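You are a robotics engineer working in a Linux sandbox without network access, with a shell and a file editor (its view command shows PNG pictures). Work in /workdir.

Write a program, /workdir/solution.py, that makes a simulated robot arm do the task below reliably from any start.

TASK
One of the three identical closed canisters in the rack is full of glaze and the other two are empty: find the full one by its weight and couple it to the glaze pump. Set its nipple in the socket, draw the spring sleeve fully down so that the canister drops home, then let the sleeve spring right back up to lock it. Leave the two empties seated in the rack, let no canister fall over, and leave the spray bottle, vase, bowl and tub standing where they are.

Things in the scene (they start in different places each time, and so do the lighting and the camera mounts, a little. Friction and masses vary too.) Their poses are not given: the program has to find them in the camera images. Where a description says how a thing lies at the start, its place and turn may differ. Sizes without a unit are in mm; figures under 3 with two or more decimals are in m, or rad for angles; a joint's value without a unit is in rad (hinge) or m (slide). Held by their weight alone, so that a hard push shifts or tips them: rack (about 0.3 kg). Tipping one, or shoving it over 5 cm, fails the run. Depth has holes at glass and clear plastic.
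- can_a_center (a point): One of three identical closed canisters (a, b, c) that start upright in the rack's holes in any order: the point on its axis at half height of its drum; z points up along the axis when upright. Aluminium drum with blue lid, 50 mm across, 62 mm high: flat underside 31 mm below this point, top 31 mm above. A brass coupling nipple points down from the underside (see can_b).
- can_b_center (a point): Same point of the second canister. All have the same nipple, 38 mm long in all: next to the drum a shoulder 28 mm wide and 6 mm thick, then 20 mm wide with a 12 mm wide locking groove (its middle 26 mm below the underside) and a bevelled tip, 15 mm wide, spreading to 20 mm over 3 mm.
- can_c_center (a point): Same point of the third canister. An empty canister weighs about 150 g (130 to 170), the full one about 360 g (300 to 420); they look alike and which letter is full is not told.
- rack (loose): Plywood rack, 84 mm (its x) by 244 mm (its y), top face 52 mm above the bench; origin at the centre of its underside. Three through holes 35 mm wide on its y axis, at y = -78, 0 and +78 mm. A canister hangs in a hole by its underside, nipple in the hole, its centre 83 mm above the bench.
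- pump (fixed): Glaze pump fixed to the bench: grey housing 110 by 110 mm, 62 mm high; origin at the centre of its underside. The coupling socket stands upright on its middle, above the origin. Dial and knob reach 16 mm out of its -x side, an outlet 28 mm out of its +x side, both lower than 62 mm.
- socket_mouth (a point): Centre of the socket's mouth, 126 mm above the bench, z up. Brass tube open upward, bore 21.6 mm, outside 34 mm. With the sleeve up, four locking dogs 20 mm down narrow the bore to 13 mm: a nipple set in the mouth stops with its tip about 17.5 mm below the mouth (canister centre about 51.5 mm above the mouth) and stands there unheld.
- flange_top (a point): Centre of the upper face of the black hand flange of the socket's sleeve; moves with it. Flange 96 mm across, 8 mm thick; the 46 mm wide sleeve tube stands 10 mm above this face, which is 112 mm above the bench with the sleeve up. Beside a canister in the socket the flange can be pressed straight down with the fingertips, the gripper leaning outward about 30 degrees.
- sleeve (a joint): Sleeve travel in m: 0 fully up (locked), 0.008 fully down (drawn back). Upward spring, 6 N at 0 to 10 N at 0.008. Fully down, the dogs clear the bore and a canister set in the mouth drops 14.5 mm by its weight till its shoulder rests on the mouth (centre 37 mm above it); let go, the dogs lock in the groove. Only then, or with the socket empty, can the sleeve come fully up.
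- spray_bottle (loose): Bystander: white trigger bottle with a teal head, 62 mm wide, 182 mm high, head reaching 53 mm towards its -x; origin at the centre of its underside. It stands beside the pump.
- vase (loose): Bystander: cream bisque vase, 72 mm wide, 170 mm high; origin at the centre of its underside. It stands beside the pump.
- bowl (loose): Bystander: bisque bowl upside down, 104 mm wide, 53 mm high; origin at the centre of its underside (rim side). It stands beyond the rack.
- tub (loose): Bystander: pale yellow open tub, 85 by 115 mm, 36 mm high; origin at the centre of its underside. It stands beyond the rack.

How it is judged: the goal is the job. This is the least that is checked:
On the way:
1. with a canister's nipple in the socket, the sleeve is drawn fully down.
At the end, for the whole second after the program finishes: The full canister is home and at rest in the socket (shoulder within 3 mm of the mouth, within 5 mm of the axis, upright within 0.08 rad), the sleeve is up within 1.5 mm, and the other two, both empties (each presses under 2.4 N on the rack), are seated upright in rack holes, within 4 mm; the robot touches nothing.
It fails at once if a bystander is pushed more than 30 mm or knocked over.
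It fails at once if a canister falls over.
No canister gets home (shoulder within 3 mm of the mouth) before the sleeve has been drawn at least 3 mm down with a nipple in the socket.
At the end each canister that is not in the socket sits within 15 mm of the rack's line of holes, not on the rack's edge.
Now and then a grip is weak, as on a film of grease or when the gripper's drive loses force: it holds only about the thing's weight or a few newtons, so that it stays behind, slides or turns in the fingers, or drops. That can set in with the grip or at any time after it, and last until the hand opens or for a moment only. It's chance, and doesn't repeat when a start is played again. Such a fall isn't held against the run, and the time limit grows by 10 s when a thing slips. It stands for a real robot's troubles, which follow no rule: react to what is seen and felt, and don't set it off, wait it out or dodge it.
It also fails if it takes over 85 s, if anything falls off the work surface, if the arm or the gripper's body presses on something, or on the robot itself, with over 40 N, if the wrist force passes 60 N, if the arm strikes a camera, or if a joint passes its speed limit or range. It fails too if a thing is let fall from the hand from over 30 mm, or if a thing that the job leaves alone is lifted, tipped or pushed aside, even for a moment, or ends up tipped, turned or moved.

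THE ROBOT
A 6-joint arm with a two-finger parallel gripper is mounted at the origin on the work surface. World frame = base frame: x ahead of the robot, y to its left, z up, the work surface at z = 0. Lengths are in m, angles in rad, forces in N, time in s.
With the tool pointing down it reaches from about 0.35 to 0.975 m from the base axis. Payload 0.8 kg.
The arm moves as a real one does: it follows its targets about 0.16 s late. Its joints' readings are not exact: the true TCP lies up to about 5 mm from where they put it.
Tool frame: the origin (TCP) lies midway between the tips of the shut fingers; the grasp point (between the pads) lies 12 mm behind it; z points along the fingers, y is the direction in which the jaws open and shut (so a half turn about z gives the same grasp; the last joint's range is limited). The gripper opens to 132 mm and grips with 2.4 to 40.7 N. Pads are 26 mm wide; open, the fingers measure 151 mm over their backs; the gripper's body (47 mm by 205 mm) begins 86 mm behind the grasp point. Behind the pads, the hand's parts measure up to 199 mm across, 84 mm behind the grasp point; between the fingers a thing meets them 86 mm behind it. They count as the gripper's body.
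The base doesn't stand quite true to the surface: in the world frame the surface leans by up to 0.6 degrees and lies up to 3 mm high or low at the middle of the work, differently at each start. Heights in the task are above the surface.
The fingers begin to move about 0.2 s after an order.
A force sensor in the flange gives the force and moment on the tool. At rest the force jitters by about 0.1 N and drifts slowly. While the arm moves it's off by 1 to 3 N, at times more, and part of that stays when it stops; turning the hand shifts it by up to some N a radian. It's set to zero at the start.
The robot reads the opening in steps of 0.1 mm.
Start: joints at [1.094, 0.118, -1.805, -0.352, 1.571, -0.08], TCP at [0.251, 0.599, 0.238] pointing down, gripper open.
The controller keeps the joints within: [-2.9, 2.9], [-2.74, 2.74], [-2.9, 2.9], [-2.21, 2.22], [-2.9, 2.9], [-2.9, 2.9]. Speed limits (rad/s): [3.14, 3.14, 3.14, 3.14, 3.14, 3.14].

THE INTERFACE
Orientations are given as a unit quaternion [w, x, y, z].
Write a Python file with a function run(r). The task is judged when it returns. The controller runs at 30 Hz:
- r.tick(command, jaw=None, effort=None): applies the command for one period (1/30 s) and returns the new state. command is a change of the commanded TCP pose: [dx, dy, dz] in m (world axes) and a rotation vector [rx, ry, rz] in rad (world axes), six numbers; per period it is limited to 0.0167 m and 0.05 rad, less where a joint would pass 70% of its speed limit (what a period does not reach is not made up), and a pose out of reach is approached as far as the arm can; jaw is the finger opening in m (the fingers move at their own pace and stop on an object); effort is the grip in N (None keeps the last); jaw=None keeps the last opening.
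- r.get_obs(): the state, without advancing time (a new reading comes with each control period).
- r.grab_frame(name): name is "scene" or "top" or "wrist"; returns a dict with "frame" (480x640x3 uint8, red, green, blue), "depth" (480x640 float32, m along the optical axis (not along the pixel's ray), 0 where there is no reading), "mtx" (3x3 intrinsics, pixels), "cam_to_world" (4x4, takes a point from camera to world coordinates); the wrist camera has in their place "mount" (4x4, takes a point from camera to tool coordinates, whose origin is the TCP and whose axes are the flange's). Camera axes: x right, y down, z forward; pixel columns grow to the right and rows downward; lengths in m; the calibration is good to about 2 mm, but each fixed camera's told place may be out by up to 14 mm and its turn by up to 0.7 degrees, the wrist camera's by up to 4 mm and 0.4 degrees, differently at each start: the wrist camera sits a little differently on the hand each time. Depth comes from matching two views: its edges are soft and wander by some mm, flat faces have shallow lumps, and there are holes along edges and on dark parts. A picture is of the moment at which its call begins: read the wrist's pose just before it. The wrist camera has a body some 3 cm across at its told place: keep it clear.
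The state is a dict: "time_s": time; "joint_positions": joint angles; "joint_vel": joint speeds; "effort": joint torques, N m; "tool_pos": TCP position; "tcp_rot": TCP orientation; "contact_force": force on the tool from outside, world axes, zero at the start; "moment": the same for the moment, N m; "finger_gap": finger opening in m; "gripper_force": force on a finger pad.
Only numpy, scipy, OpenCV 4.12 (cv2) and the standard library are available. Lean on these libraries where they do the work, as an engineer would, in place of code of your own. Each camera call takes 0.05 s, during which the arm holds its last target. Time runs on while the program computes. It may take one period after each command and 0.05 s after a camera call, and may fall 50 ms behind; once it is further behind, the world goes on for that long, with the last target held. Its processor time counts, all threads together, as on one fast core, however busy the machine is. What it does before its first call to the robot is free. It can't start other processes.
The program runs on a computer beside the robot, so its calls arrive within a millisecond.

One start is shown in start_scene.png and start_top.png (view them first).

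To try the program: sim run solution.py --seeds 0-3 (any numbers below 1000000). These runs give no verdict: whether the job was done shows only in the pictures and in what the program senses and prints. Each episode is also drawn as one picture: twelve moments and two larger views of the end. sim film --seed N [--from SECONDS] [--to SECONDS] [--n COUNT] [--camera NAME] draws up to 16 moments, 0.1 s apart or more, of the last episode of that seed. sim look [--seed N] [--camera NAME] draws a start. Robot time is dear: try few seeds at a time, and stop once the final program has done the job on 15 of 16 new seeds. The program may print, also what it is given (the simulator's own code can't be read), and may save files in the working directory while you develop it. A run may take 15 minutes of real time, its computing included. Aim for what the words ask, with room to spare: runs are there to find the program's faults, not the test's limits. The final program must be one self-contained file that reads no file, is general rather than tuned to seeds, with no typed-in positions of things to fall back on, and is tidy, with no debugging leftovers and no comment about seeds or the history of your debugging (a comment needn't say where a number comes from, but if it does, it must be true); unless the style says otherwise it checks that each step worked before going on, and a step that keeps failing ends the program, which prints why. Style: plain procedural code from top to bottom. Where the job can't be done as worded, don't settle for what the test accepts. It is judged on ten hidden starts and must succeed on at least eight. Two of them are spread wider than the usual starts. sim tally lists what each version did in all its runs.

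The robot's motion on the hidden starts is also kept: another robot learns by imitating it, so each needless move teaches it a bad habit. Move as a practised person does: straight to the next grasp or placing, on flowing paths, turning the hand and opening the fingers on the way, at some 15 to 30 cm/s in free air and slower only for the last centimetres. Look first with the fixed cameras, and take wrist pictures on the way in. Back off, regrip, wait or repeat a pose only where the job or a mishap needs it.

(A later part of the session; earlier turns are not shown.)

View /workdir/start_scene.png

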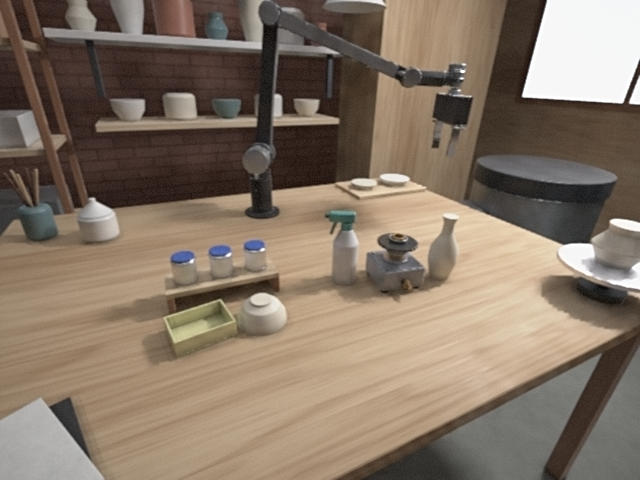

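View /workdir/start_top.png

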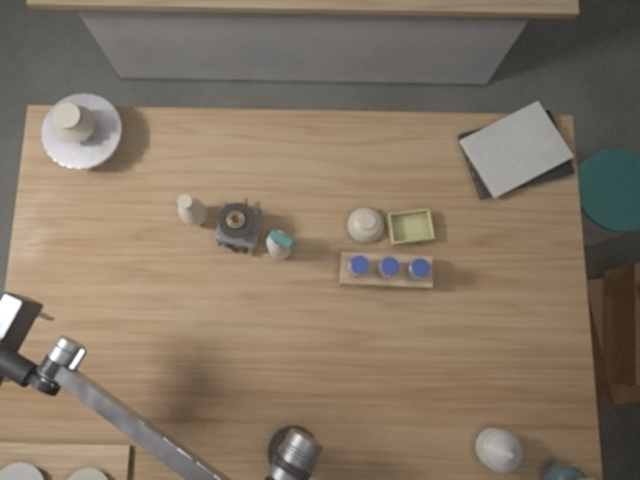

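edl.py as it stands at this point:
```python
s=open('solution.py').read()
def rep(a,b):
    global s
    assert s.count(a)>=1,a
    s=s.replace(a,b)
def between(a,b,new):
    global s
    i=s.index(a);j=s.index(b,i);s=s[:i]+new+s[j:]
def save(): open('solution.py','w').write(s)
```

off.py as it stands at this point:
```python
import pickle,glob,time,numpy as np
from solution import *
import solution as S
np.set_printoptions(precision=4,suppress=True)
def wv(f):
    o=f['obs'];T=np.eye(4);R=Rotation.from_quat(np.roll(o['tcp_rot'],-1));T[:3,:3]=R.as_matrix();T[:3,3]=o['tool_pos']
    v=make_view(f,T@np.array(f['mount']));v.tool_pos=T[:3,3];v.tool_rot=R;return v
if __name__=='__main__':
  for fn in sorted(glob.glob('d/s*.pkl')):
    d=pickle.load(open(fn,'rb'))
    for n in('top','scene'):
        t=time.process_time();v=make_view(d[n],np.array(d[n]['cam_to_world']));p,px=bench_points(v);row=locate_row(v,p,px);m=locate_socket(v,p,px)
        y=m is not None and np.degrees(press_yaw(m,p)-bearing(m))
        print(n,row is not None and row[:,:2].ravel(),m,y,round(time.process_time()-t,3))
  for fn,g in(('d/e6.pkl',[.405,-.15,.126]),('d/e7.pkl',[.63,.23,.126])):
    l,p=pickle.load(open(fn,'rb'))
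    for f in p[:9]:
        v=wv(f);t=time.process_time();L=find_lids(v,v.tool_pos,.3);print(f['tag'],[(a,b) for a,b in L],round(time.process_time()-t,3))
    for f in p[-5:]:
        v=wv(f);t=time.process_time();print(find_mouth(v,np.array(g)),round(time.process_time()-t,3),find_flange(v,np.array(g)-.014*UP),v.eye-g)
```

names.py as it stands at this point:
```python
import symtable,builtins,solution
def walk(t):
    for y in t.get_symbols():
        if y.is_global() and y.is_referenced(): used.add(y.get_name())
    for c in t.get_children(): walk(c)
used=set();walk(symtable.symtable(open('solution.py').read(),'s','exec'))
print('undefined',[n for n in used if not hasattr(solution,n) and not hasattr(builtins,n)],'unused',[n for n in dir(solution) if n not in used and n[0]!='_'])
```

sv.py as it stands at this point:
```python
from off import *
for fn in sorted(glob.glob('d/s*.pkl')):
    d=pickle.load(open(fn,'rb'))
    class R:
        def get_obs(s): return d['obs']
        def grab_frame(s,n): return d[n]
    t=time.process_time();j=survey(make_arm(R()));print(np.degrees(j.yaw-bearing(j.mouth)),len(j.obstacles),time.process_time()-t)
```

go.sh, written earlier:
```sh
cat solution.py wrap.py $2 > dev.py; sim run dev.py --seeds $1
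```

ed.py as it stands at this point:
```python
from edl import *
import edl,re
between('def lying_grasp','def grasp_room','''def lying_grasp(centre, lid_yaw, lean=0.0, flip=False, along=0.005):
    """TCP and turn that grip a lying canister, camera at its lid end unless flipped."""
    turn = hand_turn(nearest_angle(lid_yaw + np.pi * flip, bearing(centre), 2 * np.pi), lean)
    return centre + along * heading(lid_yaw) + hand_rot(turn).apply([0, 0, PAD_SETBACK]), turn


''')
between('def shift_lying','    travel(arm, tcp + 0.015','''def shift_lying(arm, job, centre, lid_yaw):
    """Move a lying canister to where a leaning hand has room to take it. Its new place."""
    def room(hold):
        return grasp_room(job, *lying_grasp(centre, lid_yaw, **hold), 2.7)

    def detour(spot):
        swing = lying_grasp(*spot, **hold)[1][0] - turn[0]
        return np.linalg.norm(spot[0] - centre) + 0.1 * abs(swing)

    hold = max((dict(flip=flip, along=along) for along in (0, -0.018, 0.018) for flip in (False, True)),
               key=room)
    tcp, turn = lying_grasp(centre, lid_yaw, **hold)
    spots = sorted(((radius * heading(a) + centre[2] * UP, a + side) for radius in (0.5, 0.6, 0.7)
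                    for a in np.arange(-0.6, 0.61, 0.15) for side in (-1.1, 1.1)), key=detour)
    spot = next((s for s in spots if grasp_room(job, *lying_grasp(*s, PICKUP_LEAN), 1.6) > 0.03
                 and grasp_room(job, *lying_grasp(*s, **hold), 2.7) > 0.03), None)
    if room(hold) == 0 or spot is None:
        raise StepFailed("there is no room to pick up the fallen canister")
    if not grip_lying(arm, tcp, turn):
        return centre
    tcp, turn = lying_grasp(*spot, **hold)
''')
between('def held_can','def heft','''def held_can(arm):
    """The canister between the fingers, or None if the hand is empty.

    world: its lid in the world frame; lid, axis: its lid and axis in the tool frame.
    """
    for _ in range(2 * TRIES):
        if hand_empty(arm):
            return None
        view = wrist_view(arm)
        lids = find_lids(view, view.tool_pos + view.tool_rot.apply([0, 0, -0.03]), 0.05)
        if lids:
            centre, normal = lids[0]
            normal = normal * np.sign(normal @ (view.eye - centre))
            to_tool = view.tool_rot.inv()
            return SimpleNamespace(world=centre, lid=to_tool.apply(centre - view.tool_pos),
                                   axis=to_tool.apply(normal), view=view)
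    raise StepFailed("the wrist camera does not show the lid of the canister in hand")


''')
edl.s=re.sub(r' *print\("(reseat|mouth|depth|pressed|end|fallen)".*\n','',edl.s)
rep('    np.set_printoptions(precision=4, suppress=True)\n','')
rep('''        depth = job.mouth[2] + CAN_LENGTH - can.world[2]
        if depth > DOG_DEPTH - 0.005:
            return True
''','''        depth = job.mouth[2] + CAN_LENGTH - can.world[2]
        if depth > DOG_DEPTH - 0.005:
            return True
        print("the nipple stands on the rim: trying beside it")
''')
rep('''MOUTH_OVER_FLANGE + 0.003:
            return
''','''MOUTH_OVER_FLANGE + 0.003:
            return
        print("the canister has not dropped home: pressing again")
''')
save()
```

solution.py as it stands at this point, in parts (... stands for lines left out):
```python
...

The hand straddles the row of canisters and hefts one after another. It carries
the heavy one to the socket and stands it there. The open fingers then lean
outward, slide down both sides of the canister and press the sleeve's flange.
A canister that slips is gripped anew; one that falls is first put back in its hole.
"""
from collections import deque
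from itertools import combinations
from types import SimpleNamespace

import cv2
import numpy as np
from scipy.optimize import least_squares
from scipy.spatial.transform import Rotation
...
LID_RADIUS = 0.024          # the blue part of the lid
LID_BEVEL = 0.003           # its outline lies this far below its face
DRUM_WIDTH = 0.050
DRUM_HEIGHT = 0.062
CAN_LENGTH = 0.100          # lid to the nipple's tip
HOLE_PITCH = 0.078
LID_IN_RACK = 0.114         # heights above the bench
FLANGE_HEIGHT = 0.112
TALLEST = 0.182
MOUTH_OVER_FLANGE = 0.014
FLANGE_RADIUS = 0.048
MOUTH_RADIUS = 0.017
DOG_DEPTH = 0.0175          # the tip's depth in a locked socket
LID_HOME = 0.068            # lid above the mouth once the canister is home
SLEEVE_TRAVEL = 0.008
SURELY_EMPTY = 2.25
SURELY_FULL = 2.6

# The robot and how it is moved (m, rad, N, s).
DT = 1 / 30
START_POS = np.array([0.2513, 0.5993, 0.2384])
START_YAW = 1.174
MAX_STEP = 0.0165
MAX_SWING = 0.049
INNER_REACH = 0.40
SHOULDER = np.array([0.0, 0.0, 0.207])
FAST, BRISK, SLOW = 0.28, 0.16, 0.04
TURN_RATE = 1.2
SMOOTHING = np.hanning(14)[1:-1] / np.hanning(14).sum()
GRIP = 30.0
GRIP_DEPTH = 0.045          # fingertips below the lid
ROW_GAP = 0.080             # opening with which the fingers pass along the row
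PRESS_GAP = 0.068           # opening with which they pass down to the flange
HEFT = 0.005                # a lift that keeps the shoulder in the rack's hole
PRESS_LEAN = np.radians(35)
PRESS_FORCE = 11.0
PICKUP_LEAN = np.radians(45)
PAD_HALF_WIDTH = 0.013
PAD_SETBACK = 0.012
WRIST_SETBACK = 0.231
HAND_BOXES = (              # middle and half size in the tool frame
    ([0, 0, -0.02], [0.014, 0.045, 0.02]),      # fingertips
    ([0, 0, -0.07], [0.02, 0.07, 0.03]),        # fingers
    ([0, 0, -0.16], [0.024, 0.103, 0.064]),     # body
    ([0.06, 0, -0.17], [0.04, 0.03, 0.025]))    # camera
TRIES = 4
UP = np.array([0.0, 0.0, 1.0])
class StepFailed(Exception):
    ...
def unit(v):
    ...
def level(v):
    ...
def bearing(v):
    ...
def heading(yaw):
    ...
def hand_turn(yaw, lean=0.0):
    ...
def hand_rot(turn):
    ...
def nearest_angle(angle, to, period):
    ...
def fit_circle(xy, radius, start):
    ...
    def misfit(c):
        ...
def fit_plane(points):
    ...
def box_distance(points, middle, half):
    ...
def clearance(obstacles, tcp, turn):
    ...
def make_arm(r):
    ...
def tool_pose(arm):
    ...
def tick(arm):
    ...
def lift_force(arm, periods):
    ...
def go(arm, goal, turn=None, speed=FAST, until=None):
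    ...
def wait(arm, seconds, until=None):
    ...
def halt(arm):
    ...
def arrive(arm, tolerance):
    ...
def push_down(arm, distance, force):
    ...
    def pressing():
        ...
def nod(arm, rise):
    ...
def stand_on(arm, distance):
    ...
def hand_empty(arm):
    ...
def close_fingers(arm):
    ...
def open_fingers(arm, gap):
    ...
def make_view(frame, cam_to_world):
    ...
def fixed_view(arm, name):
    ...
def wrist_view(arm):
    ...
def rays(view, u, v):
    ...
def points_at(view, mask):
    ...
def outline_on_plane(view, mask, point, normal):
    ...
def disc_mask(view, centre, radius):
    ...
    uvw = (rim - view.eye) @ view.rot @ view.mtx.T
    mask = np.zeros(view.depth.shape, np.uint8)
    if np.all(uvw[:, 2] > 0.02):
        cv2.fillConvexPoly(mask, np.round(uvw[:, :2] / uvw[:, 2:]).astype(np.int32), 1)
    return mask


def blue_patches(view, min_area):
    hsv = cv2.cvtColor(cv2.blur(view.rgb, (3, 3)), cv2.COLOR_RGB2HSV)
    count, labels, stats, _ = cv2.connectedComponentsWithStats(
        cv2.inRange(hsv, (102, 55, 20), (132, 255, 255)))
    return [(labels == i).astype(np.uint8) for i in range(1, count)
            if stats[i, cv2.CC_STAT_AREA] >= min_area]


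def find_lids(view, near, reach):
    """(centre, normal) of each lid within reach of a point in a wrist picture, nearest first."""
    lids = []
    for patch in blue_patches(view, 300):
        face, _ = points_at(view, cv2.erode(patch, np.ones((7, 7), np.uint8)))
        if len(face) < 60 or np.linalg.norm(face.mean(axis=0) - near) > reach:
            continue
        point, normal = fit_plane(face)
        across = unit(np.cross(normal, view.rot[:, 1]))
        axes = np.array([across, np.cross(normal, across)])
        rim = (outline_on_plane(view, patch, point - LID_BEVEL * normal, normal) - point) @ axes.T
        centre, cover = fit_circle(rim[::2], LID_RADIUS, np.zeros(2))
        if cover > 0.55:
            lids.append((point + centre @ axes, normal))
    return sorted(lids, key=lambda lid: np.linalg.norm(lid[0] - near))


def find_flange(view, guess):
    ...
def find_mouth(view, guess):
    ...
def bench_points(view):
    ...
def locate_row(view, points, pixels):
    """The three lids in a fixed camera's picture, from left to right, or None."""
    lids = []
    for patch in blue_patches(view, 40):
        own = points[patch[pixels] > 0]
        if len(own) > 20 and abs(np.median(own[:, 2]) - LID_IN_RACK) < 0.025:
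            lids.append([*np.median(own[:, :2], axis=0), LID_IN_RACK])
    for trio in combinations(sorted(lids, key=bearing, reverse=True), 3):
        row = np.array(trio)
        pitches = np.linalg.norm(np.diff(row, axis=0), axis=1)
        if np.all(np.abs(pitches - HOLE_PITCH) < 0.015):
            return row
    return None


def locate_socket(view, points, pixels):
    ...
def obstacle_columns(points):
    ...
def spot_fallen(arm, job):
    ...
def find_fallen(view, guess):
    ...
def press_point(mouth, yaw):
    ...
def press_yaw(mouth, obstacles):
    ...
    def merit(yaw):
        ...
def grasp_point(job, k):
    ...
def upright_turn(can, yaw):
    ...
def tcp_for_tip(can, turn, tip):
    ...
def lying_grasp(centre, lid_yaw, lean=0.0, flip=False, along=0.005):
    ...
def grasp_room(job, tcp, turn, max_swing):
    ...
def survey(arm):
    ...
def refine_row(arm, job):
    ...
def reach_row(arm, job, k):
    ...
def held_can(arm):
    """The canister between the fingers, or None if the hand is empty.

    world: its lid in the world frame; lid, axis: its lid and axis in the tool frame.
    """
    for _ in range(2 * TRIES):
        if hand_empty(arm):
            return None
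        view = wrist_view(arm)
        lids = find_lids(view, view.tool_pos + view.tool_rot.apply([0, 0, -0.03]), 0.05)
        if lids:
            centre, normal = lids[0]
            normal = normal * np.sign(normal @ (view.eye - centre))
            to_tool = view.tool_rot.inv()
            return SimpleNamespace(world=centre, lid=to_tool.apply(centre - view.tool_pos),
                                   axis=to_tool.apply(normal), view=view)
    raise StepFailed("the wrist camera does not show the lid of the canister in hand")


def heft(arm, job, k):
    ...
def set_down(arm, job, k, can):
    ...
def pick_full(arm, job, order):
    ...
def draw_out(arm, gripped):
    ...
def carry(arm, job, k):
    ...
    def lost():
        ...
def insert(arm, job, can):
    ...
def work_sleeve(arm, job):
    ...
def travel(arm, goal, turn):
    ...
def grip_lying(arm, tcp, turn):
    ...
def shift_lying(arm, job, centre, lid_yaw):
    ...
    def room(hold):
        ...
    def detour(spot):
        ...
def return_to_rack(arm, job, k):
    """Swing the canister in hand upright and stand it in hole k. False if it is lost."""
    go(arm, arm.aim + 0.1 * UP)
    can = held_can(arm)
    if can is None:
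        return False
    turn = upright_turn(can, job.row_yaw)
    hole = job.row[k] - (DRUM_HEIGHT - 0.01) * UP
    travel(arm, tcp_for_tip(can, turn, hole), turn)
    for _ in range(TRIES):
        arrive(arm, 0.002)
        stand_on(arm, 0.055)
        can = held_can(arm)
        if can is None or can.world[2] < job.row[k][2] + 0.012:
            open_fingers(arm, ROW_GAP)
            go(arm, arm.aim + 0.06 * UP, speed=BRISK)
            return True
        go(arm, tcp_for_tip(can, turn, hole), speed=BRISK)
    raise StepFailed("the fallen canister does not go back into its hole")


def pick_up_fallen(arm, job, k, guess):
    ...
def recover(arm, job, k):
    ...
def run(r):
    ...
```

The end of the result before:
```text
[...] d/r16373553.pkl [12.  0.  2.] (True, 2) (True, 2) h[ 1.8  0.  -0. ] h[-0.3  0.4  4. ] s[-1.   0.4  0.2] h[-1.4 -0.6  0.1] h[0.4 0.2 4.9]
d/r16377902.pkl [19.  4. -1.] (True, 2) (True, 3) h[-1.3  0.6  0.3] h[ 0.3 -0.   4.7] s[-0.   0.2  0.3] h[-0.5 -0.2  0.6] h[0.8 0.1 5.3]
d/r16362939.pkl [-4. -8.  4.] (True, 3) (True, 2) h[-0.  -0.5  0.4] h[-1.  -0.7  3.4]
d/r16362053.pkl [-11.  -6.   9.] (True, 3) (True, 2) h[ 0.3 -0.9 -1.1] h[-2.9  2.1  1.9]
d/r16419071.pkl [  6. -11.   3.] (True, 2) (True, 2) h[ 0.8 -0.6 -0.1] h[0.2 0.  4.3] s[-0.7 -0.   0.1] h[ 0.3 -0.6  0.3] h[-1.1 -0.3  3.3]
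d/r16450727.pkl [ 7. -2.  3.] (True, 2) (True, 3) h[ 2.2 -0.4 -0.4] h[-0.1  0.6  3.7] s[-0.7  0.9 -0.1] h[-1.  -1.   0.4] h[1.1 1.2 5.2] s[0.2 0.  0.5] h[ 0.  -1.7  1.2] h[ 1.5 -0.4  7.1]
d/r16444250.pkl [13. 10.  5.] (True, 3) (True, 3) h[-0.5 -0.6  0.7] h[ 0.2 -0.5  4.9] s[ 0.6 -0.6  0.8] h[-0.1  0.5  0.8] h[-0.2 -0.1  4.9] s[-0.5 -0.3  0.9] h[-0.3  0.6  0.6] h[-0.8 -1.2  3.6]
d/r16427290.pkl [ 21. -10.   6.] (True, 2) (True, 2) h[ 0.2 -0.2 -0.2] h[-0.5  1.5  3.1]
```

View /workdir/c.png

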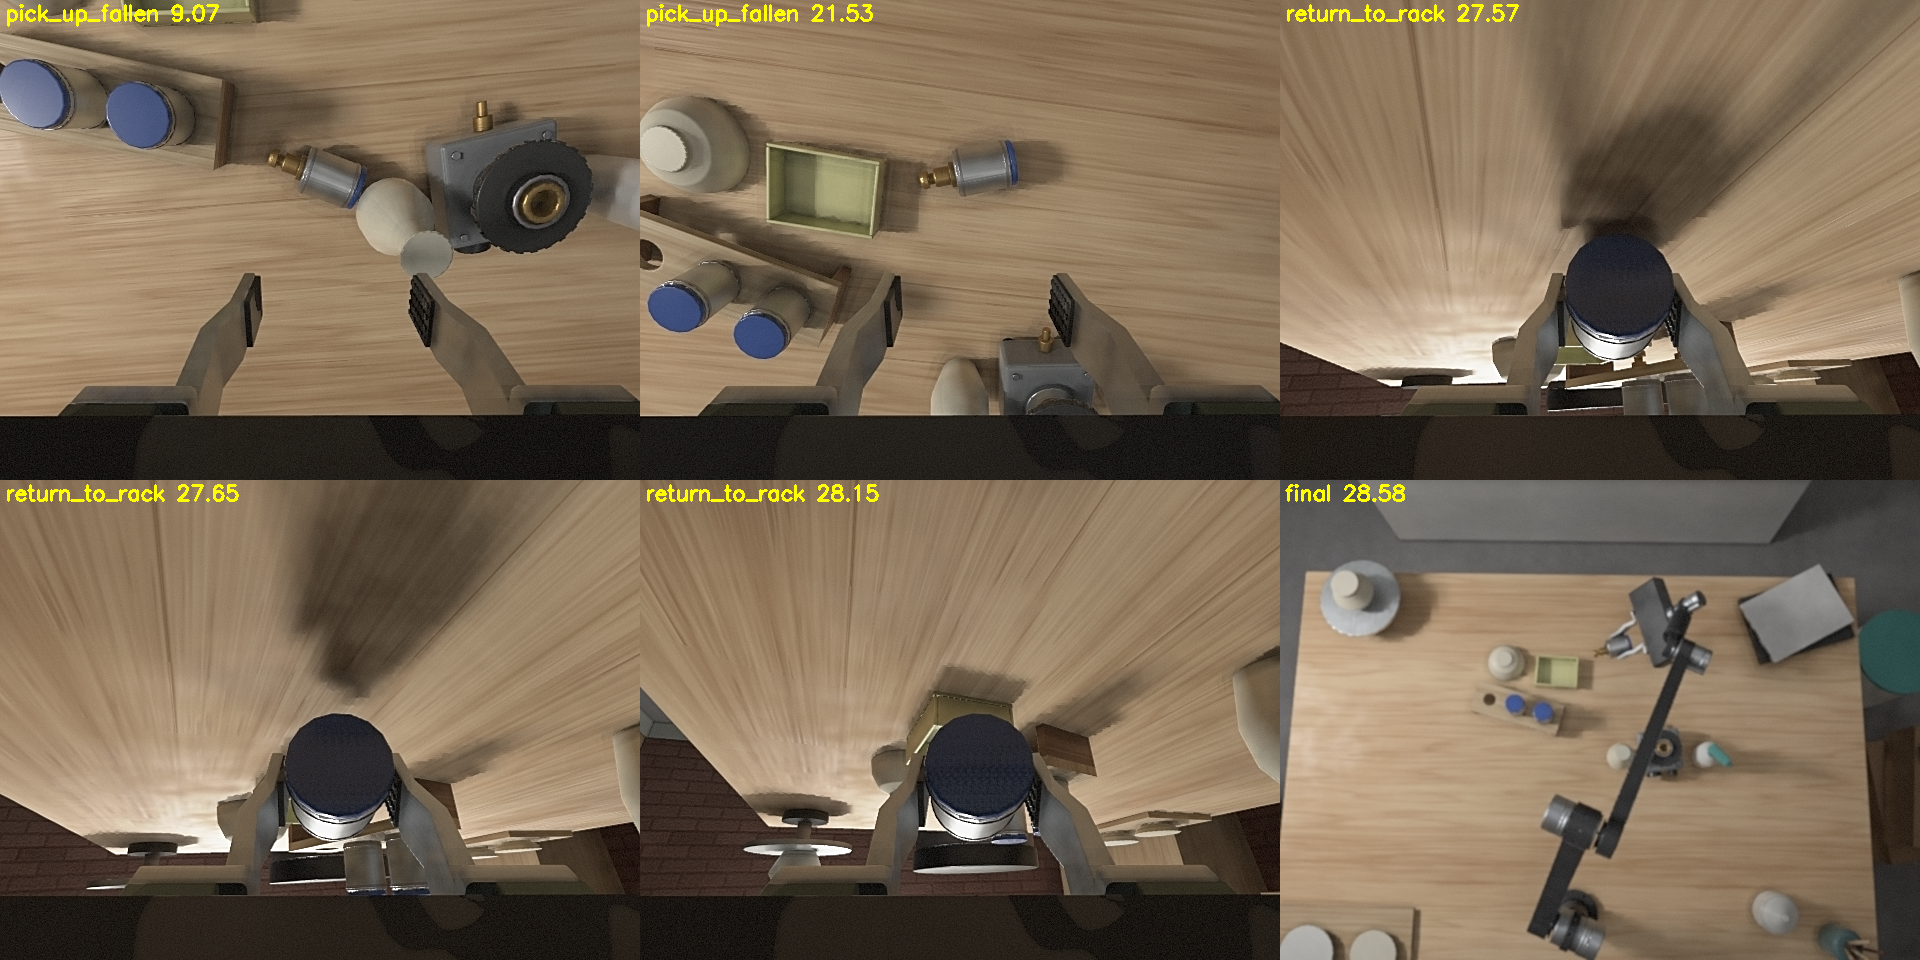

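```bash
cd /workdir; cat > ed.py <<'E'
from edl import *
between('    go(arm, arm.aim + 0.1 * UP)\n    can = held_can','        stand_on(arm, 0.055)','''    travel(arm, job.row[k] + 0.07 * UP, hand_turn(job.row_yaw, PICKUP_LEAN - np.pi / 2))
    can = held_can(arm)
    if can is None:
        return
    hole = job.row[k] - DRUM_HEIGHT * UP
    for _ in range(TRIES):
        turn = upright_turn(can, job.row_yaw)
        go(arm, tcp_for_tip(can, turn, hole + 0.01 * UP), turn, BRISK)
        arrive(arm, 0.002)
''')
rep('''            return True
        go(arm, tcp_for_tip(can, turn, hole), speed=BRISK)
''','''            return
''')
rep('in hole k. False if it is lost."""','in hole k, unless it is lost again."""')
rep('''            normal = normal * np.sign(normal @ (view.eye - centre))
''','')
save()
E
python3 ed.py; python3 - <<'E'
from off import *
import solution as S
fc=S.fit_circle
for fn in sorted(glob.glob('d/r*.pkl')):
    l,p=pickle.load(open(fn,'rb'));A=[];ar=[];sat=[]
    for f in p:
        if f['tag'] not in('heft','set_down','draw_out','carry','insert') or f['obs']['finger_gap']<.044: continue
        v=wv(f);cov=[0]
        def spy(xy,r,s):
            o=fc(xy,r,s);cov.append(o[1]);return o
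        S.fit_circle=spy;L=find_lids(v,v.tool_pos+v.tool_rot.apply([0,0,-.03]),.05);A.append(max(cov))
        if not L: continue
        ar.append(np.r_[v.tool_rot.inv().apply(L[0][0]-v.tool_pos)*1e3,np.degrees(v.tool_rot.inv().apply(L[0][1])[:2])])
        m=disc_mask(v,L[0][0],.02)>0;sat.append(np.percentile(cv2.cvtColor(cv2.blur(v.rgb,(3,3)),cv2.COLOR_RGB2HSV)[m][:,1],5))
        if len(L)>1: print('two',f['tag'])
    if A: print(fn,'cover',min(A),'sat5',min(sat),'spread of last 4',np.ptp(ar[-5:-1],axis=0).round(1) if len(ar)>2 else '')
E
```

```bash
cd /workdir; sh go.sh 3 hook.py; cat > hook2.py <<'E'
def HOOK(c,j,e,tag,o,S):
    if tag=='draw_out' and not S.get('a'): S['a']=1
    if S.get('a')==1:
        if j>.05: S['a']=2
        else: return c,0.054,e
    if tag=='insert':
        S['n']=S.get('n',0)+1
    if S.get('n',0)>0 and tag=='push_down' and S.get('m',0)<40:
        S['m']=S.get('m',0)+1
        if S['m']>14: return c,0.054,e
    return c,j,e
E
sh go.sh 12 hook2.py
```

```text
d/r152437.pkl cover 1.0 sat5 94.0 spread of last 4 [2.5 0.  0.3 0.1 0.1]
d/r152620.pkl cover 1.0 sat5 102.0 spread of last 4 [1.3 0.3 0.  0.5 0.2]
d/r153897.pkl cover 1.0 sat5 97.0 spread of last 4 [0.7 0.1 0.1 0.2 0.1]
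d/r154095.pkl cover 1.0 sat5 73.0 spread of last 4 [0.1 0.  0.  0.2 0.1]
d/r154123.pkl cover 1.0 sat5 94.0 spread of last 4 [0.2 0.1 0.1 0.1 0.1]
d/r154152.pkl cover 1.0 sat5 75.0 spread of last 4 [0.7 0.6 0.1 0.2 0. ]
d/r154568.pkl cover 1.0 sat5 109.0 spread of last 4 [0.1 0.1 0.1 0.2 0.1]
d/r154733.pkl cover 1.0 sat5 106.0 spread of last 4 [0.1 0.6 0.1 0.1 0.1]
d/r157237.pkl cover 0.9375 sat5 130.0 spread of last 4 [0.5 0.1 3.7 0.1 3.4]
d/r159991.pkl cover 1.0 sat5 130.0 spread of last 4 [0.1 0.  0.  0.1 0. ]
d/r161304.pkl cover 1.0 sat5 110.0 spread of last 4 [0.2 0.1 0.1 0.1 0.1]
d/r16305216.pkl cover 1.0 sat5 130.0 spread of last 4 [0.1 0.  0.  0.1 0. ]
d/r16362053.pkl cover 1.0 sat5 113.0 spread of last 4 [0.2 0.1 0.1 0.1 0.1]
d/r16362939.pkl cover 1.0 sat5 112.0 spread of last 4 [0.1 0.2 0.1 0.1 0.1]
d/r16373553.pkl cover 1.0 sat5 78.0 spread of last 4 [0.4 0.1 0.1 0.1 0.1]
d/r16377902.pkl cover 1.0 sat5 86.0 spread of last 4 [0.4 0.2 0.  0.1 0. ]
d/r16419071.pkl cover 1.0 sat5 108.0 spread of last 4 [0.4 0.2 0.  0.1 0.1]
d/r16427290.pkl cover 1.0 sat5 65.0 spread of last 4 [0.6 0.5 0.  0.2 0.1]
d/r16444250.pkl cover 1.0 sat5 82.0 spread of last 4 [0.2 0.3 0.1 0.  0. ]
d/r16450727.pkl cover 1.0 sat5 85.0 spread of last 4 [0.7 0.2 0.1 0.2 0.1]
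```

```text
seed 3: ran (49.86 s, 0.44 s of it while the program computed)
  peaks (forces smoothed over 0.04 s; joint_speed as a share of its limit): {'wrist_N': 25.68, 'joint_speed': 0.39}
  printed:
    canister 1: 3.8 N
    the canister has left the fingers
    canister 1: 3.9 N
    the full canister is coupled and locked
    d/r16656698.pkl t=48.5
seed 3 drawn, picture: /workdir/pics/film_31_3.png
1 run
seed 12: ran (19.65 s, 0.05 s of it while the program computed)
  peaks (forces smoothed over 0.04 s; joint_speed as a share of its limit): {'wrist_N': 23.14, 'joint_speed': 0.3}
  printed:
    canister 1: 4.1 N
    the canister slides in the fingers: gripping it anew
    canister 1: 4.1 N
    the full canister is coupled and locked
    d/r16723992.pkl t=18.4
seed 12 drawn, picture: /workdir/pics/film_32_12.png
1 run
```

```bash
cd /workdir; cat > ed.py <<'E'
from edl import *
rep('import combinations','import permutations')
rep('in combinations(sorted(lids, key=bearing, reverse=True), 3):','in permutations(lids, 3):')
rep('< 0.015):\n            return row','< 0.015) and bearing(row[0]) > bearing(row[2]):\n            return row')
rep('def blue_patches(view, min_area):','def blue_patches(view, min_area, saturation=55):')
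rep('(102, 55, 20), (132, 255, 255)','(102, saturation, 20), (135, 255, 255)')
rep('def find_lids(view, near, reach):','def find_lids(view, near, reach, saturation=55):')
rep('blue_patches(view, 300)','blue_patches(view, 300, saturation)')
rep('''    for _ in range(2 * TRIES):
        if hand_empty''','''    for saturation in (55, 30) * TRIES:     # glare or shade can make the lid pale
        if hand_empty''')
rep('-0.03]), 0.05)','-0.03]), 0.05, saturation)')
rep('''        for _ in range(TRIES):
            view = wrist_view(arm)
            lids = find_lids(view, job.mouth + LID_HOME * UP, 0.05)''','''        for saturation in (55, 30) * 2:
            view = wrist_view(arm)
            lids = find_lids(view, job.mouth + LID_HOME * UP, 0.05, saturation)''')
rep('START_POS = np.array([0.2513, 0.5993, 0.2384])','START_POS = np.array([0.2513, 0.5993, 0.2384])     # the commanded pose at the start')
rep('saturation=55','saturation=VIVID');rep('(55, 30)','(VIVID, PALE)')
rep('     # glare or shade can make the lid pale','')
rep('SURELY_FULL = 2.6\n','SURELY_FULL = 2.6\nVIVID, PALE = 55, 30        # least saturation of a lid: as a rule, and in glare or shade\n')
save()
E
python3 ed.py; python3 names.py; python3 sv.py; awk 'length>110' solution.py; sed -n '1,70p;490,900p' solution.py
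cat > hook3.py <<'E'
def HOOK(c,j,e,tag,o,S):
    if tag=='carry' and not S.get('a'): S['a']=1;S['t']=o['time_s']
    if S.get('a')==1:
        if o['time_s']-S['t']<.2: return c,0.054,e
        S['a']=2
    if tag=='insert' and o['tool_pos'][2]<.215 and not S.get('b'): S['b']=1;S['t']=o['time_s']
    if S.get('b')==1:
        if o['time_s']-S['t']<.3: return c,0.056,e
        S['b']=2
    return c,j,e
E
sh go.sh 12 hook3.py
```

```text
undefined [] unused ['run']
45.0 17625 0.46547694399999995
14.999999999999998 17932 0.5995677209999999
-59.99999999999999 16092 0.4857488489999997
-80.0 16957 0.47791513100000005
0.0 16070 0.478182071
-59.99999999999999 16750 0.4435306800000003
"""Find the full canister by its weight and couple it to the glaze pump.

The hand straddles the row of canisters and hefts one after another. It carries
the heavy one to the socket and stands it there. The open fingers then lean
outward, slide down both sides of the canister and press the sleeve's flange.
A canister that slips is gripped anew; one that falls is first put back in its hole.
"""
from collections import deque
from itertools import permutations
from types import SimpleNamespace

import cv2
import numpy as np
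from scipy.optimize import least_squares
from scipy.spatial.transform import Rotation

# The things (m, N).
LID_RADIUS = 0.024          # the blue part of the lid
LID_BEVEL = 0.003           # its outline lies this far below its face
DRUM_WIDTH = 0.050
DRUM_HEIGHT = 0.062
CAN_LENGTH = 0.100          # lid to the nipple's tip
HOLE_PITCH = 0.078
LID_IN_RACK = 0.114         # heights above the bench
FLANGE_HEIGHT = 0.112
TALLEST = 0.182
MOUTH_OVER_FLANGE = 0.014
FLANGE_RADIUS = 0.048
MOUTH_RADIUS = 0.017
DOG_DEPTH = 0.0175          # the tip's depth in a locked socket
LID_HOME = 0.068            # lid above the mouth once the canister is home
SLEEVE_TRAVEL = 0.008
SURELY_EMPTY = 2.25
SURELY_FULL = 2.6
VIVID, PALE = 55, 30        # least saturation of a lid: as a rule, and in glare or shade

# The robot and how it is moved (m, rad, N, s).
DT = 1 / 30
START_POS = np.array([0.2513, 0.5993, 0.2384])     # the commanded pose at the start
START_YAW = 1.174
MAX_STEP = 0.0165
MAX_SWING = 0.049
INNER_REACH = 0.40
SHOULDER = np.array([0.0, 0.0, 0.207])
FAST, BRISK, SLOW = 0.28, 0.16, 0.04
TURN_RATE = 1.2
SMOOTHING = np.hanning(14)[1:-1] / np.hanning(14).sum()
GRIP = 30.0
GRIP_DEPTH = 0.045          # fingertips below the lid
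ROW_GAP = 0.080             # opening with which the fingers pass along the row
PRESS_GAP = 0.068           # opening with which they pass down to the flange
HEFT = 0.005                # a lift that keeps the shoulder in the rack's hole
PRESS_LEAN = np.radians(35)
PRESS_FORCE = 11.0
PICKUP_LEAN = np.radians(45)
PAD_HALF_WIDTH = 0.013
PAD_SETBACK = 0.012
WRIST_SETBACK = 0.231
HAND_BOXES = (              # middle and half size in the tool frame
    ([0, 0, -0.02], [0.014, 0.045, 0.02]),      # fingertips
    ([0, 0, -0.07], [0.02, 0.07, 0.03]),        # fingers
    ([0, 0, -0.16], [0.024, 0.103, 0.064]),     # body
    ([0.06, 0, -0.17], [0.04, 0.03, 0.025]))    # camera
TRIES = 4
UP = np.array([0.0, 0.0, 1.0])


class StepFailed(Exception):
    """A step keeps failing; the message says why."""

    """The TCP that grips canister k in the rack."""
    return job.row[k] - hand_rot(hand_turn(job.row_yaw)).apply([0, job.midline, -GRIP_DEPTH])


def upright_turn(can, yaw):
    """The hand's turn that holds the canister upright."""
    x, y, z = can.axis
    return np.array([yaw, -np.arctan2(x, np.hypot(y, z)), np.arctan2(y, z) % (2 * np.pi)])


def tcp_for_tip(can, turn, tip):
    return tip - hand_rot(turn).apply(can.lid - CAN_LENGTH * can.axis)


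def lying_grasp(centre, lid_yaw, lean=0.0, flip=False, along=0.005):
    """TCP and turn that grip a lying canister, camera at its lid end unless flipped."""
    turn = hand_turn(nearest_angle(lid_yaw + np.pi * flip, bearing(centre), 2 * np.pi), lean)
    return centre + along * heading(lid_yaw) + hand_rot(turn).apply([0, 0, PAD_SETBACK]), turn


def grasp_room(job, tcp, turn, max_swing):
    """Clearance of a grasp on the bench; zero if the arm cannot take that pose."""
    if abs(turn[0] - bearing(tcp)) > max_swing or not 0.33 < np.hypot(*tcp[:2]) < 0.85:
        return 0.0
    return clearance(job.obstacles, tcp, turn)


# ---------------------------------------------------------------- the job's steps

def survey(arm):
    """Rough places of the lids, the socket and the obstacles from the fixed cameras.

    row: the three lids; row_yaw, yaw: the hand's yaw at the rack and at the pump;
    midline: the tool y at which the wrist camera sees the middle between the jaws.
    """
    job = SimpleNamespace(row=None, mouth=None, midline=0.0,
                          first_views={name: fixed_view(arm, name) for name in ("top", "scene")})
    for view in job.first_views.values():
        points, pixels = bench_points(view)
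        if job.row is None:
            job.row = locate_row(view, points, pixels)
        if job.mouth is None:
            job.mouth = locate_socket(view, points, pixels)
            job.obstacles = obstacle_columns(points)
        if job.row is not None and job.mouth is not None:
            job.row_yaw = nearest_angle(bearing(job.row[2] - job.row[0]), bearing(job.row[1]), np.pi)
            job.yaw = press_yaw(job.mouth, job.obstacles)
            return job
    raise StepFailed("the fixed cameras do not show " + ("the rack" if job.row is None else "the pump"))


def refine_row(arm, job):
    """Fit the row to the lids in a wrist picture. True if any was seen."""
    seen = {}
    for centre, _ in find_lids(wrist_view(arm), job.row[1], 0.14):
        distances = np.linalg.norm(job.row - centre, axis=1)
        if distances.min() < HOLE_PITCH / 2:
            seen[int(np.argmin(distances))] = centre
    if not seen:
        return False
    first, last = min(seen), max(seen)
    along = unit(seen[last] - seen[first] if last > first else job.row[2] - job.row[0])
    origin = np.mean([centre - k * HOLE_PITCH * along for k, centre in seen.items()], axis=0)
    job.row = np.array([seen.get(k, origin + k * HOLE_PITCH * along) for k in range(3)])
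    job.row_yaw = nearest_angle(bearing(along), job.row_yaw, np.pi)
    return True


def reach_row(arm, job, k):
    """Come down over canister k with open fingers, taking pictures on the way in."""
    arm.jaw = ROW_GAP
    over = level(job.row[k]) + (TALLEST + 0.045) * UP
    back = level(arm.aim - over)
    go(arm, over + back * 0.07 / max(0.07, np.linalg.norm(back)), hand_turn(job.row_yaw))
    go(arm, job.row[k] + 0.08 * UP, speed=BRISK)
    refine_row(arm, job)
    go(arm, job.row[k] + 0.04 * UP, hand_turn(job.row_yaw), BRISK)
    if not any(refine_row(arm, job) for _ in range(TRIES)):
        raise StepFailed("the wrist camera does not find the lids")
    go(arm, grasp_point(job, k) + (GRIP_DEPTH + 0.02) * UP, hand_turn(job.row_yaw), BRISK)


def held_can(arm):
    """The canister between the fingers, or None if the hand is empty.

    world: its lid in the world frame; lid, axis: its lid and axis in the tool frame.
    """
    for saturation in (VIVID, PALE) * TRIES:
        if hand_empty(arm):
            return None
        view = wrist_view(arm)
        lids = find_lids(view, view.tool_pos + view.tool_rot.apply([0, 0, -0.03]), 0.05, saturation)
        if lids:
            centre, normal = lids[0]
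            to_tool = view.tool_rot.inv()
            return SimpleNamespace(world=centre, lid=to_tool.apply(centre - view.tool_pos),
                                   axis=to_tool.apply(normal), view=view)
    raise StepFailed("the wrist camera does not show the lid of the canister in hand")


def heft(arm, job, k):
    """Grip canister k and lift it a little. Its weight and pose, or Nones if it slipped."""
    go(arm, grasp_point(job, k), hand_turn(job.row_yaw), BRISK)
    arrive(arm, 0.003)
    unloaded = close_fingers(arm)
    before = held_can(arm)
    if before is None:
        return None, None
    job.midline = before.lid[1]
    floor = before.view.tool_pos[2]
    go(arm, level(job.row[k] - hand_rot(arm.aim_turn).apply(before.lid)) + floor * UP)
    nod(arm, HEFT)
    wait(arm, 1.5, lambda: tool_pose(arm)[0][2] > floor + 0.4 * HEFT)
    wait(arm, 0.4)
    weight = unloaded - lift_force(arm, 12)
    can = held_can(arm)
    if can is None or np.linalg.norm(can.lid - before.lid) > 0.002 or can.world[2] < before.world[2] + 0.001:
        return None, None
    return weight, can


def set_down(arm, job, k, can):
    """Seat the canister in hand in hole k and let go."""
    seat = job.row[k]
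    can = can or held_can(arm)
    for attempt in range(TRIES):
        if can is None or can.world[2] < seat[2] + 0.002:
            open_fingers(arm, ROW_GAP)
            return
        floor = can.view.tool_pos[2] + seat[2] - can.world[2]
        if attempt > 0 or can.world[2] > seat[2] + 0.01:
            go(arm, seat - hand_rot(arm.aim_turn).apply(can.lid) + 0.009 * UP, speed=BRISK)
            arrive(arm, 0.001)
        nod(arm, floor - 0.002 - arm.aim[2])
        wait(arm, 1.2, lambda: tool_pose(arm)[0][2] < floor + 0.001)
        can = held_can(arm)
    raise StepFailed(f"canister {k + 1} does not seat in the rack")


def pick_full(arm, job, order):
    """Heft the canisters in turn and keep the full one in hand. Its hole and its pose."""
    for k in order:
        for _ in range(TRIES):
            weight, can = heft(arm, job, k)
            print(f"canister {k + 1}:", "slipped" if can is None else f"{weight:.1f} N")
            if can is not None and weight > SURELY_FULL:
                return k, can
            set_down(arm, job, k, can)
            if can is not None and weight < SURELY_EMPTY:
                break
        else:
            raise StepFailed(f"canister {k + 1} gives no clear weight")
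    raise StepFailed("none of the canisters is heavy enough to be full")


def draw_out(arm, gripped):
    """Start the lift out of the rack. False if the canister slides in the fingers."""
    go(arm, arm.aim + 0.075 * UP, speed=0.2)
    can = held_can(arm)
    if can is not None and np.linalg.norm(can.lid - gripped.lid) < 0.004:
        return True
    halt(arm)
    return False


def carry(arm, job, k):
    """Bring the canister over the tall things to the socket. Its pose, or None if it is lost."""
    def lost():
        return hand_empty(arm)

    seat = job.row[k]
    high = seat[2] - LID_IN_RACK + TALLEST + 0.025 + CAN_LENGTH - GRIP_DEPTH
    way = unit(level(job.mouth - seat))
    # The path curves in so that the socket is on the camera's side, in sight past the canister.
    slant = nearest_angle(bearing(way) - job.yaw, 0, 2 * np.pi)
    way_in = heading(job.yaw + np.clip(slant, -1.0, 1.0))
    part_turn = hand_turn(0.75 * job.row_yaw + 0.25 * job.yaw)
    if (go(arm, arm.aim + 0.045 * UP, until=lost)
            or go(arm, level(seat) + 0.05 * way + high * UP, part_turn, until=lost)
            or go(arm, level(job.mouth) - 0.06 * way_in + high * UP, hand_turn(job.yaw), until=lost)):
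        return None
    found = False
    views = [(0.035 * way_in, 0.005), (0.01 * way_in, 0.02)] + [(0.05 * heading(job.yaw), 0.0)] * TRIES
    for number, (short, lower) in enumerate(views):
        go(arm, level(job.mouth) - short + (high - lower) * UP, speed=BRISK)
        if number > 1:
            arrive(arm, 0.005)
        can = held_can(arm)
        if can is None:
            return None
        mouth = find_mouth(can.view, job.mouth)
        if mouth is not None:
            job.mouth, found = mouth, True
        if found and number > 0:
            return can
    raise StepFailed("the wrist camera does not find the socket")


def insert(arm, job, can):
    """Stand the nipple in the socket, trying around if it lands on the rim. False if it is lost."""
    hover = 0.008
    turn = upright_turn(can, job.yaw)
    go(arm, tcp_for_tip(can, turn, job.mouth + 0.04 * UP), turn, BRISK)
    for offset in [np.zeros(3)] + [0.0035 * heading(a) for a in np.radians([0, 180, 60, 240, 120, 300])]:
        above = job.mouth + offset + hover * UP
        go(arm, tcp_for_tip(can, turn, above), turn, BRISK)
        arrive(arm, 0.006)
        can = held_can(arm)
        if can is None:
            return False
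        turn = upright_turn(can, job.yaw)
        go(arm, tcp_for_tip(can, turn, above), turn, BRISK)
        wait(arm, 1.0, lambda: np.linalg.norm(level(tool_pose(arm)[0] - arm.aim)) < 0.0012)
        stand_on(arm, hover + DOG_DEPTH + 0.005)
        can = held_can(arm)
        if can is None:
            return False
        depth = job.mouth[2] + CAN_LENGTH - can.world[2]
        if depth > DOG_DEPTH - 0.005:
            return True
        print("the nipple stands on the rim: trying beside it")
    raise StepFailed("the nipple does not go into the socket")


def work_sleeve(arm, job):
    """Press the flange fully down on both sides of the canister, let it up and check the result."""
    turn = hand_turn(job.yaw, PRESS_LEAN)
    touch = press_point(job.mouth, job.yaw) - hand_rot(turn).apply([0, job.midline, 0])
    open_fingers(arm, PRESS_GAP)
    for attempt in range(TRIES):
        go(arm, touch + 0.012 * UP, turn, SLOW if attempt == 0 else BRISK)
        arrive(arm, 0.006)
        push_down(arm, 0.05, PRESS_FORCE + 3 * attempt)
        wait(arm, 0.35)
        go(arm, touch + 0.01 * UP, speed=BRISK)
        go(arm, touch + hand_rot(turn).apply([0, 0, -0.1]), speed=BRISK)
        arrive(arm, 0.01)
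        for saturation in (VIVID, PALE) * 2:
            view = wrist_view(arm)
            lids = find_lids(view, job.mouth + LID_HOME * UP, 0.05, saturation)
            flange = find_flange(view, job.mouth - MOUTH_OVER_FLANGE * UP)
            if lids and flange is not None:
                break
        else:
            raise StepFailed("the wrist camera does not show the canister on the pump")
        # The lid is this near the flange only with the canister home and the sleeve up.
        if lids[0][0][2] - flange[2] < LID_HOME + MOUTH_OVER_FLANGE + 0.003:
            return
        print("the canister has not dropped home: pressing again")
    raise StepFailed("the canister does not drop home and lock")


# ---------------------------------------------------------------- after a drop

def travel(arm, goal, turn):
    """Up, across above everything on the bench, and down to a pose."""
    high = (TALLEST + CAN_LENGTH) * UP
    go(arm, level(arm.aim) + high)
    go(arm, level(goal) + high, turn)
    go(arm, goal)


def grip_lying(arm, tcp, turn):
    """True if the fingers came down around the lying drum and hold it."""
    arm.jaw = PRESS_GAP
    travel(arm, tcp + 0.06 * UP, turn)
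    arrive(arm, 0.004)
    if push_down(arm, 0.06, 5.0):
        return False
    close_fingers(arm)
    wait(arm, 0.2)
    return not hand_empty(arm)


def shift_lying(arm, job, centre, lid_yaw):
    """Move a lying canister to where a leaning hand has room to take it. Its new place."""
    def room(hold):
        return grasp_room(job, *lying_grasp(centre, lid_yaw, **hold), 2.7)

    def detour(spot):
        swing = lying_grasp(*spot, **hold)[1][0] - turn[0]
        return np.linalg.norm(spot[0] - centre) + 0.1 * abs(swing)

    hold = max((dict(flip=flip, along=along) for along in (0, -0.018, 0.018) for flip in (False, True)),
               key=room)
    tcp, turn = lying_grasp(centre, lid_yaw, **hold)
    spots = sorted(((radius * heading(a) + centre[2] * UP, a + side) for radius in (0.5, 0.6, 0.7)
                    for a in np.arange(-0.6, 0.61, 0.15) for side in (-1.1, 1.1)), key=detour)
    spot = next((s for s in spots if grasp_room(job, *lying_grasp(*s, PICKUP_LEAN), 1.6) > 0.03
                 and grasp_room(job, *lying_grasp(*s, **hold), 2.7) > 0.03), None)
    if room(hold) == 0 or spot is None:
        raise StepFailed("there is no room to pick up the fallen canister")
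    if not grip_lying(arm, tcp, turn):
        return centre
    tcp, turn = lying_grasp(*spot, **hold)
    travel(arm, tcp + 0.015 * UP, turn)
    arrive(arm, 0.004)
    stand_on(arm, 0.025)
    open_fingers(arm, PRESS_GAP)
    return spot[0]


def return_to_rack(arm, job, k):
    """Swing the canister in hand upright and stand it in hole k, unless it is lost again."""
    travel(arm, job.row[k] + 0.07 * UP, hand_turn(job.row_yaw, PICKUP_LEAN - np.pi / 2))
    can = held_can(arm)
    if can is None:
        return
    hole = job.row[k] - DRUM_HEIGHT * UP
    for _ in range(TRIES):
        turn = upright_turn(can, job.row_yaw)
        go(arm, tcp_for_tip(can, turn, hole + 0.01 * UP), turn, BRISK)
        arrive(arm, 0.002)
        stand_on(arm, 0.055)
        can = held_can(arm)
        if can is None or can.world[2] < job.row[k][2] + 0.012:
            open_fingers(arm, ROW_GAP)
            go(arm, arm.aim + 0.06 * UP, speed=BRISK)
            return
    raise StepFailed("the fallen canister does not go back into its hole")


def pick_up_fallen(arm, job, k, guess):
    """Take the canister off the bench with a leaning hand and put it back in hole k."""
    for _ in range(TRIES):
        arm.jaw = ROW_GAP
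        yaw = bearing(guess)
        go(arm, level(arm.aim) + max(arm.aim[2], TALLEST + 0.04) * UP)
        go(arm, level(guess) - 0.05 * heading(yaw) + (TALLEST + 0.04) * UP, hand_turn(yaw))
        arrive(arm, 0.01)
        fallen = find_fallen(wrist_view(arm), guess)
        if fallen is None:
            return
        guess = fallen[0]
        tcp, turn = lying_grasp(*fallen, PICKUP_LEAN)
        if grasp_room(job, tcp, turn, 1.6) < 0.01:
            guess = shift_lying(arm, job, *fallen)
        elif grip_lying(arm, tcp, turn):
            return_to_rack(arm, job, k)
            return


def recover(arm, job, k):
    """Find the lost canister and straddle it, in hole k or in the socket. True if in the socket."""
    halt(arm)
    arm.jaw = ROW_GAP
    go(arm, level(arm.aim) + max(arm.aim[2], TALLEST + 0.07) * UP)
    wait(arm, 0.8)
    for _ in range(TRIES):
        view = wrist_view(arm)
        standing = job.mouth + (CAN_LENGTH - DOG_DEPTH) * UP
        if find_lids(view, standing, 0.02):
            turn = hand_turn(job.yaw)
            go(arm, standing - hand_rot(turn).apply([0, job.midline, -GRIP_DEPTH]), turn, BRISK)
            return True
        if find_lids(view, job.row[k], 0.02):
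            reach_row(arm, job, k)
            return False
        guess = spot_fallen(arm, job)
        if guess is not None:
            pick_up_fallen(arm, job, k, guess)
        go(arm, level(arm.aim) + max(arm.aim[2], TALLEST + 0.045) * UP)
        go(arm, level(job.row[k]) + (TALLEST + 0.045) * UP, hand_turn(job.row_yaw))
        arrive(arm, 0.02)
    raise StepFailed("the dropped canister cannot be got back")


def run(r):
    arm = make_arm(r)
    try:
        job = survey(arm)
        rough = job.row.mean(axis=0)
        reach_row(arm, job, 0)
        # The fixed camera is out by about as much at the pump as it was at the rack.
        correction = job.row.mean(axis=0) - rough
        job.mouth, job.obstacles = job.mouth + correction, job.obstacles + correction

        order = [0, 1, 2, 1, 0]
        for _ in range(TRIES):
            k, can = pick_full(arm, job, order)
            order = [k] * TRIES
            if draw_out(arm, can):
                can = carry(arm, job, k)
                if can is not None and insert(arm, job, can):
                    break
            elif not hand_empty(arm):
                print("the canister slides in the fingers: gripping it anew")
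                set_down(arm, job, k, None)
                continue
            print("the canister has left the fingers")
            if recover(arm, job, k):
                break
        else:
            raise StepFailed("the canister keeps slipping")

        work_sleeve(arm, job)
        print("the full canister is coupled and locked")
    except StepFailed as why:
        print("stopped:", why)
seed 12: ran (22.6 s)
  peaks (forces smoothed over 0.04 s; joint_speed as a share of its limit): {'wrist_N': 24.79, 'joint_speed': 0.32}
  printed:
    canister 1: 4.2 N
    the canister has left the fingers
    canister 1: 4.1 N
    the full canister is coupled and locked
    d/r16849717.pkl t=21.3
seed 12 drawn, picture: /workdir/pics/film_33_12.png
1 run
```

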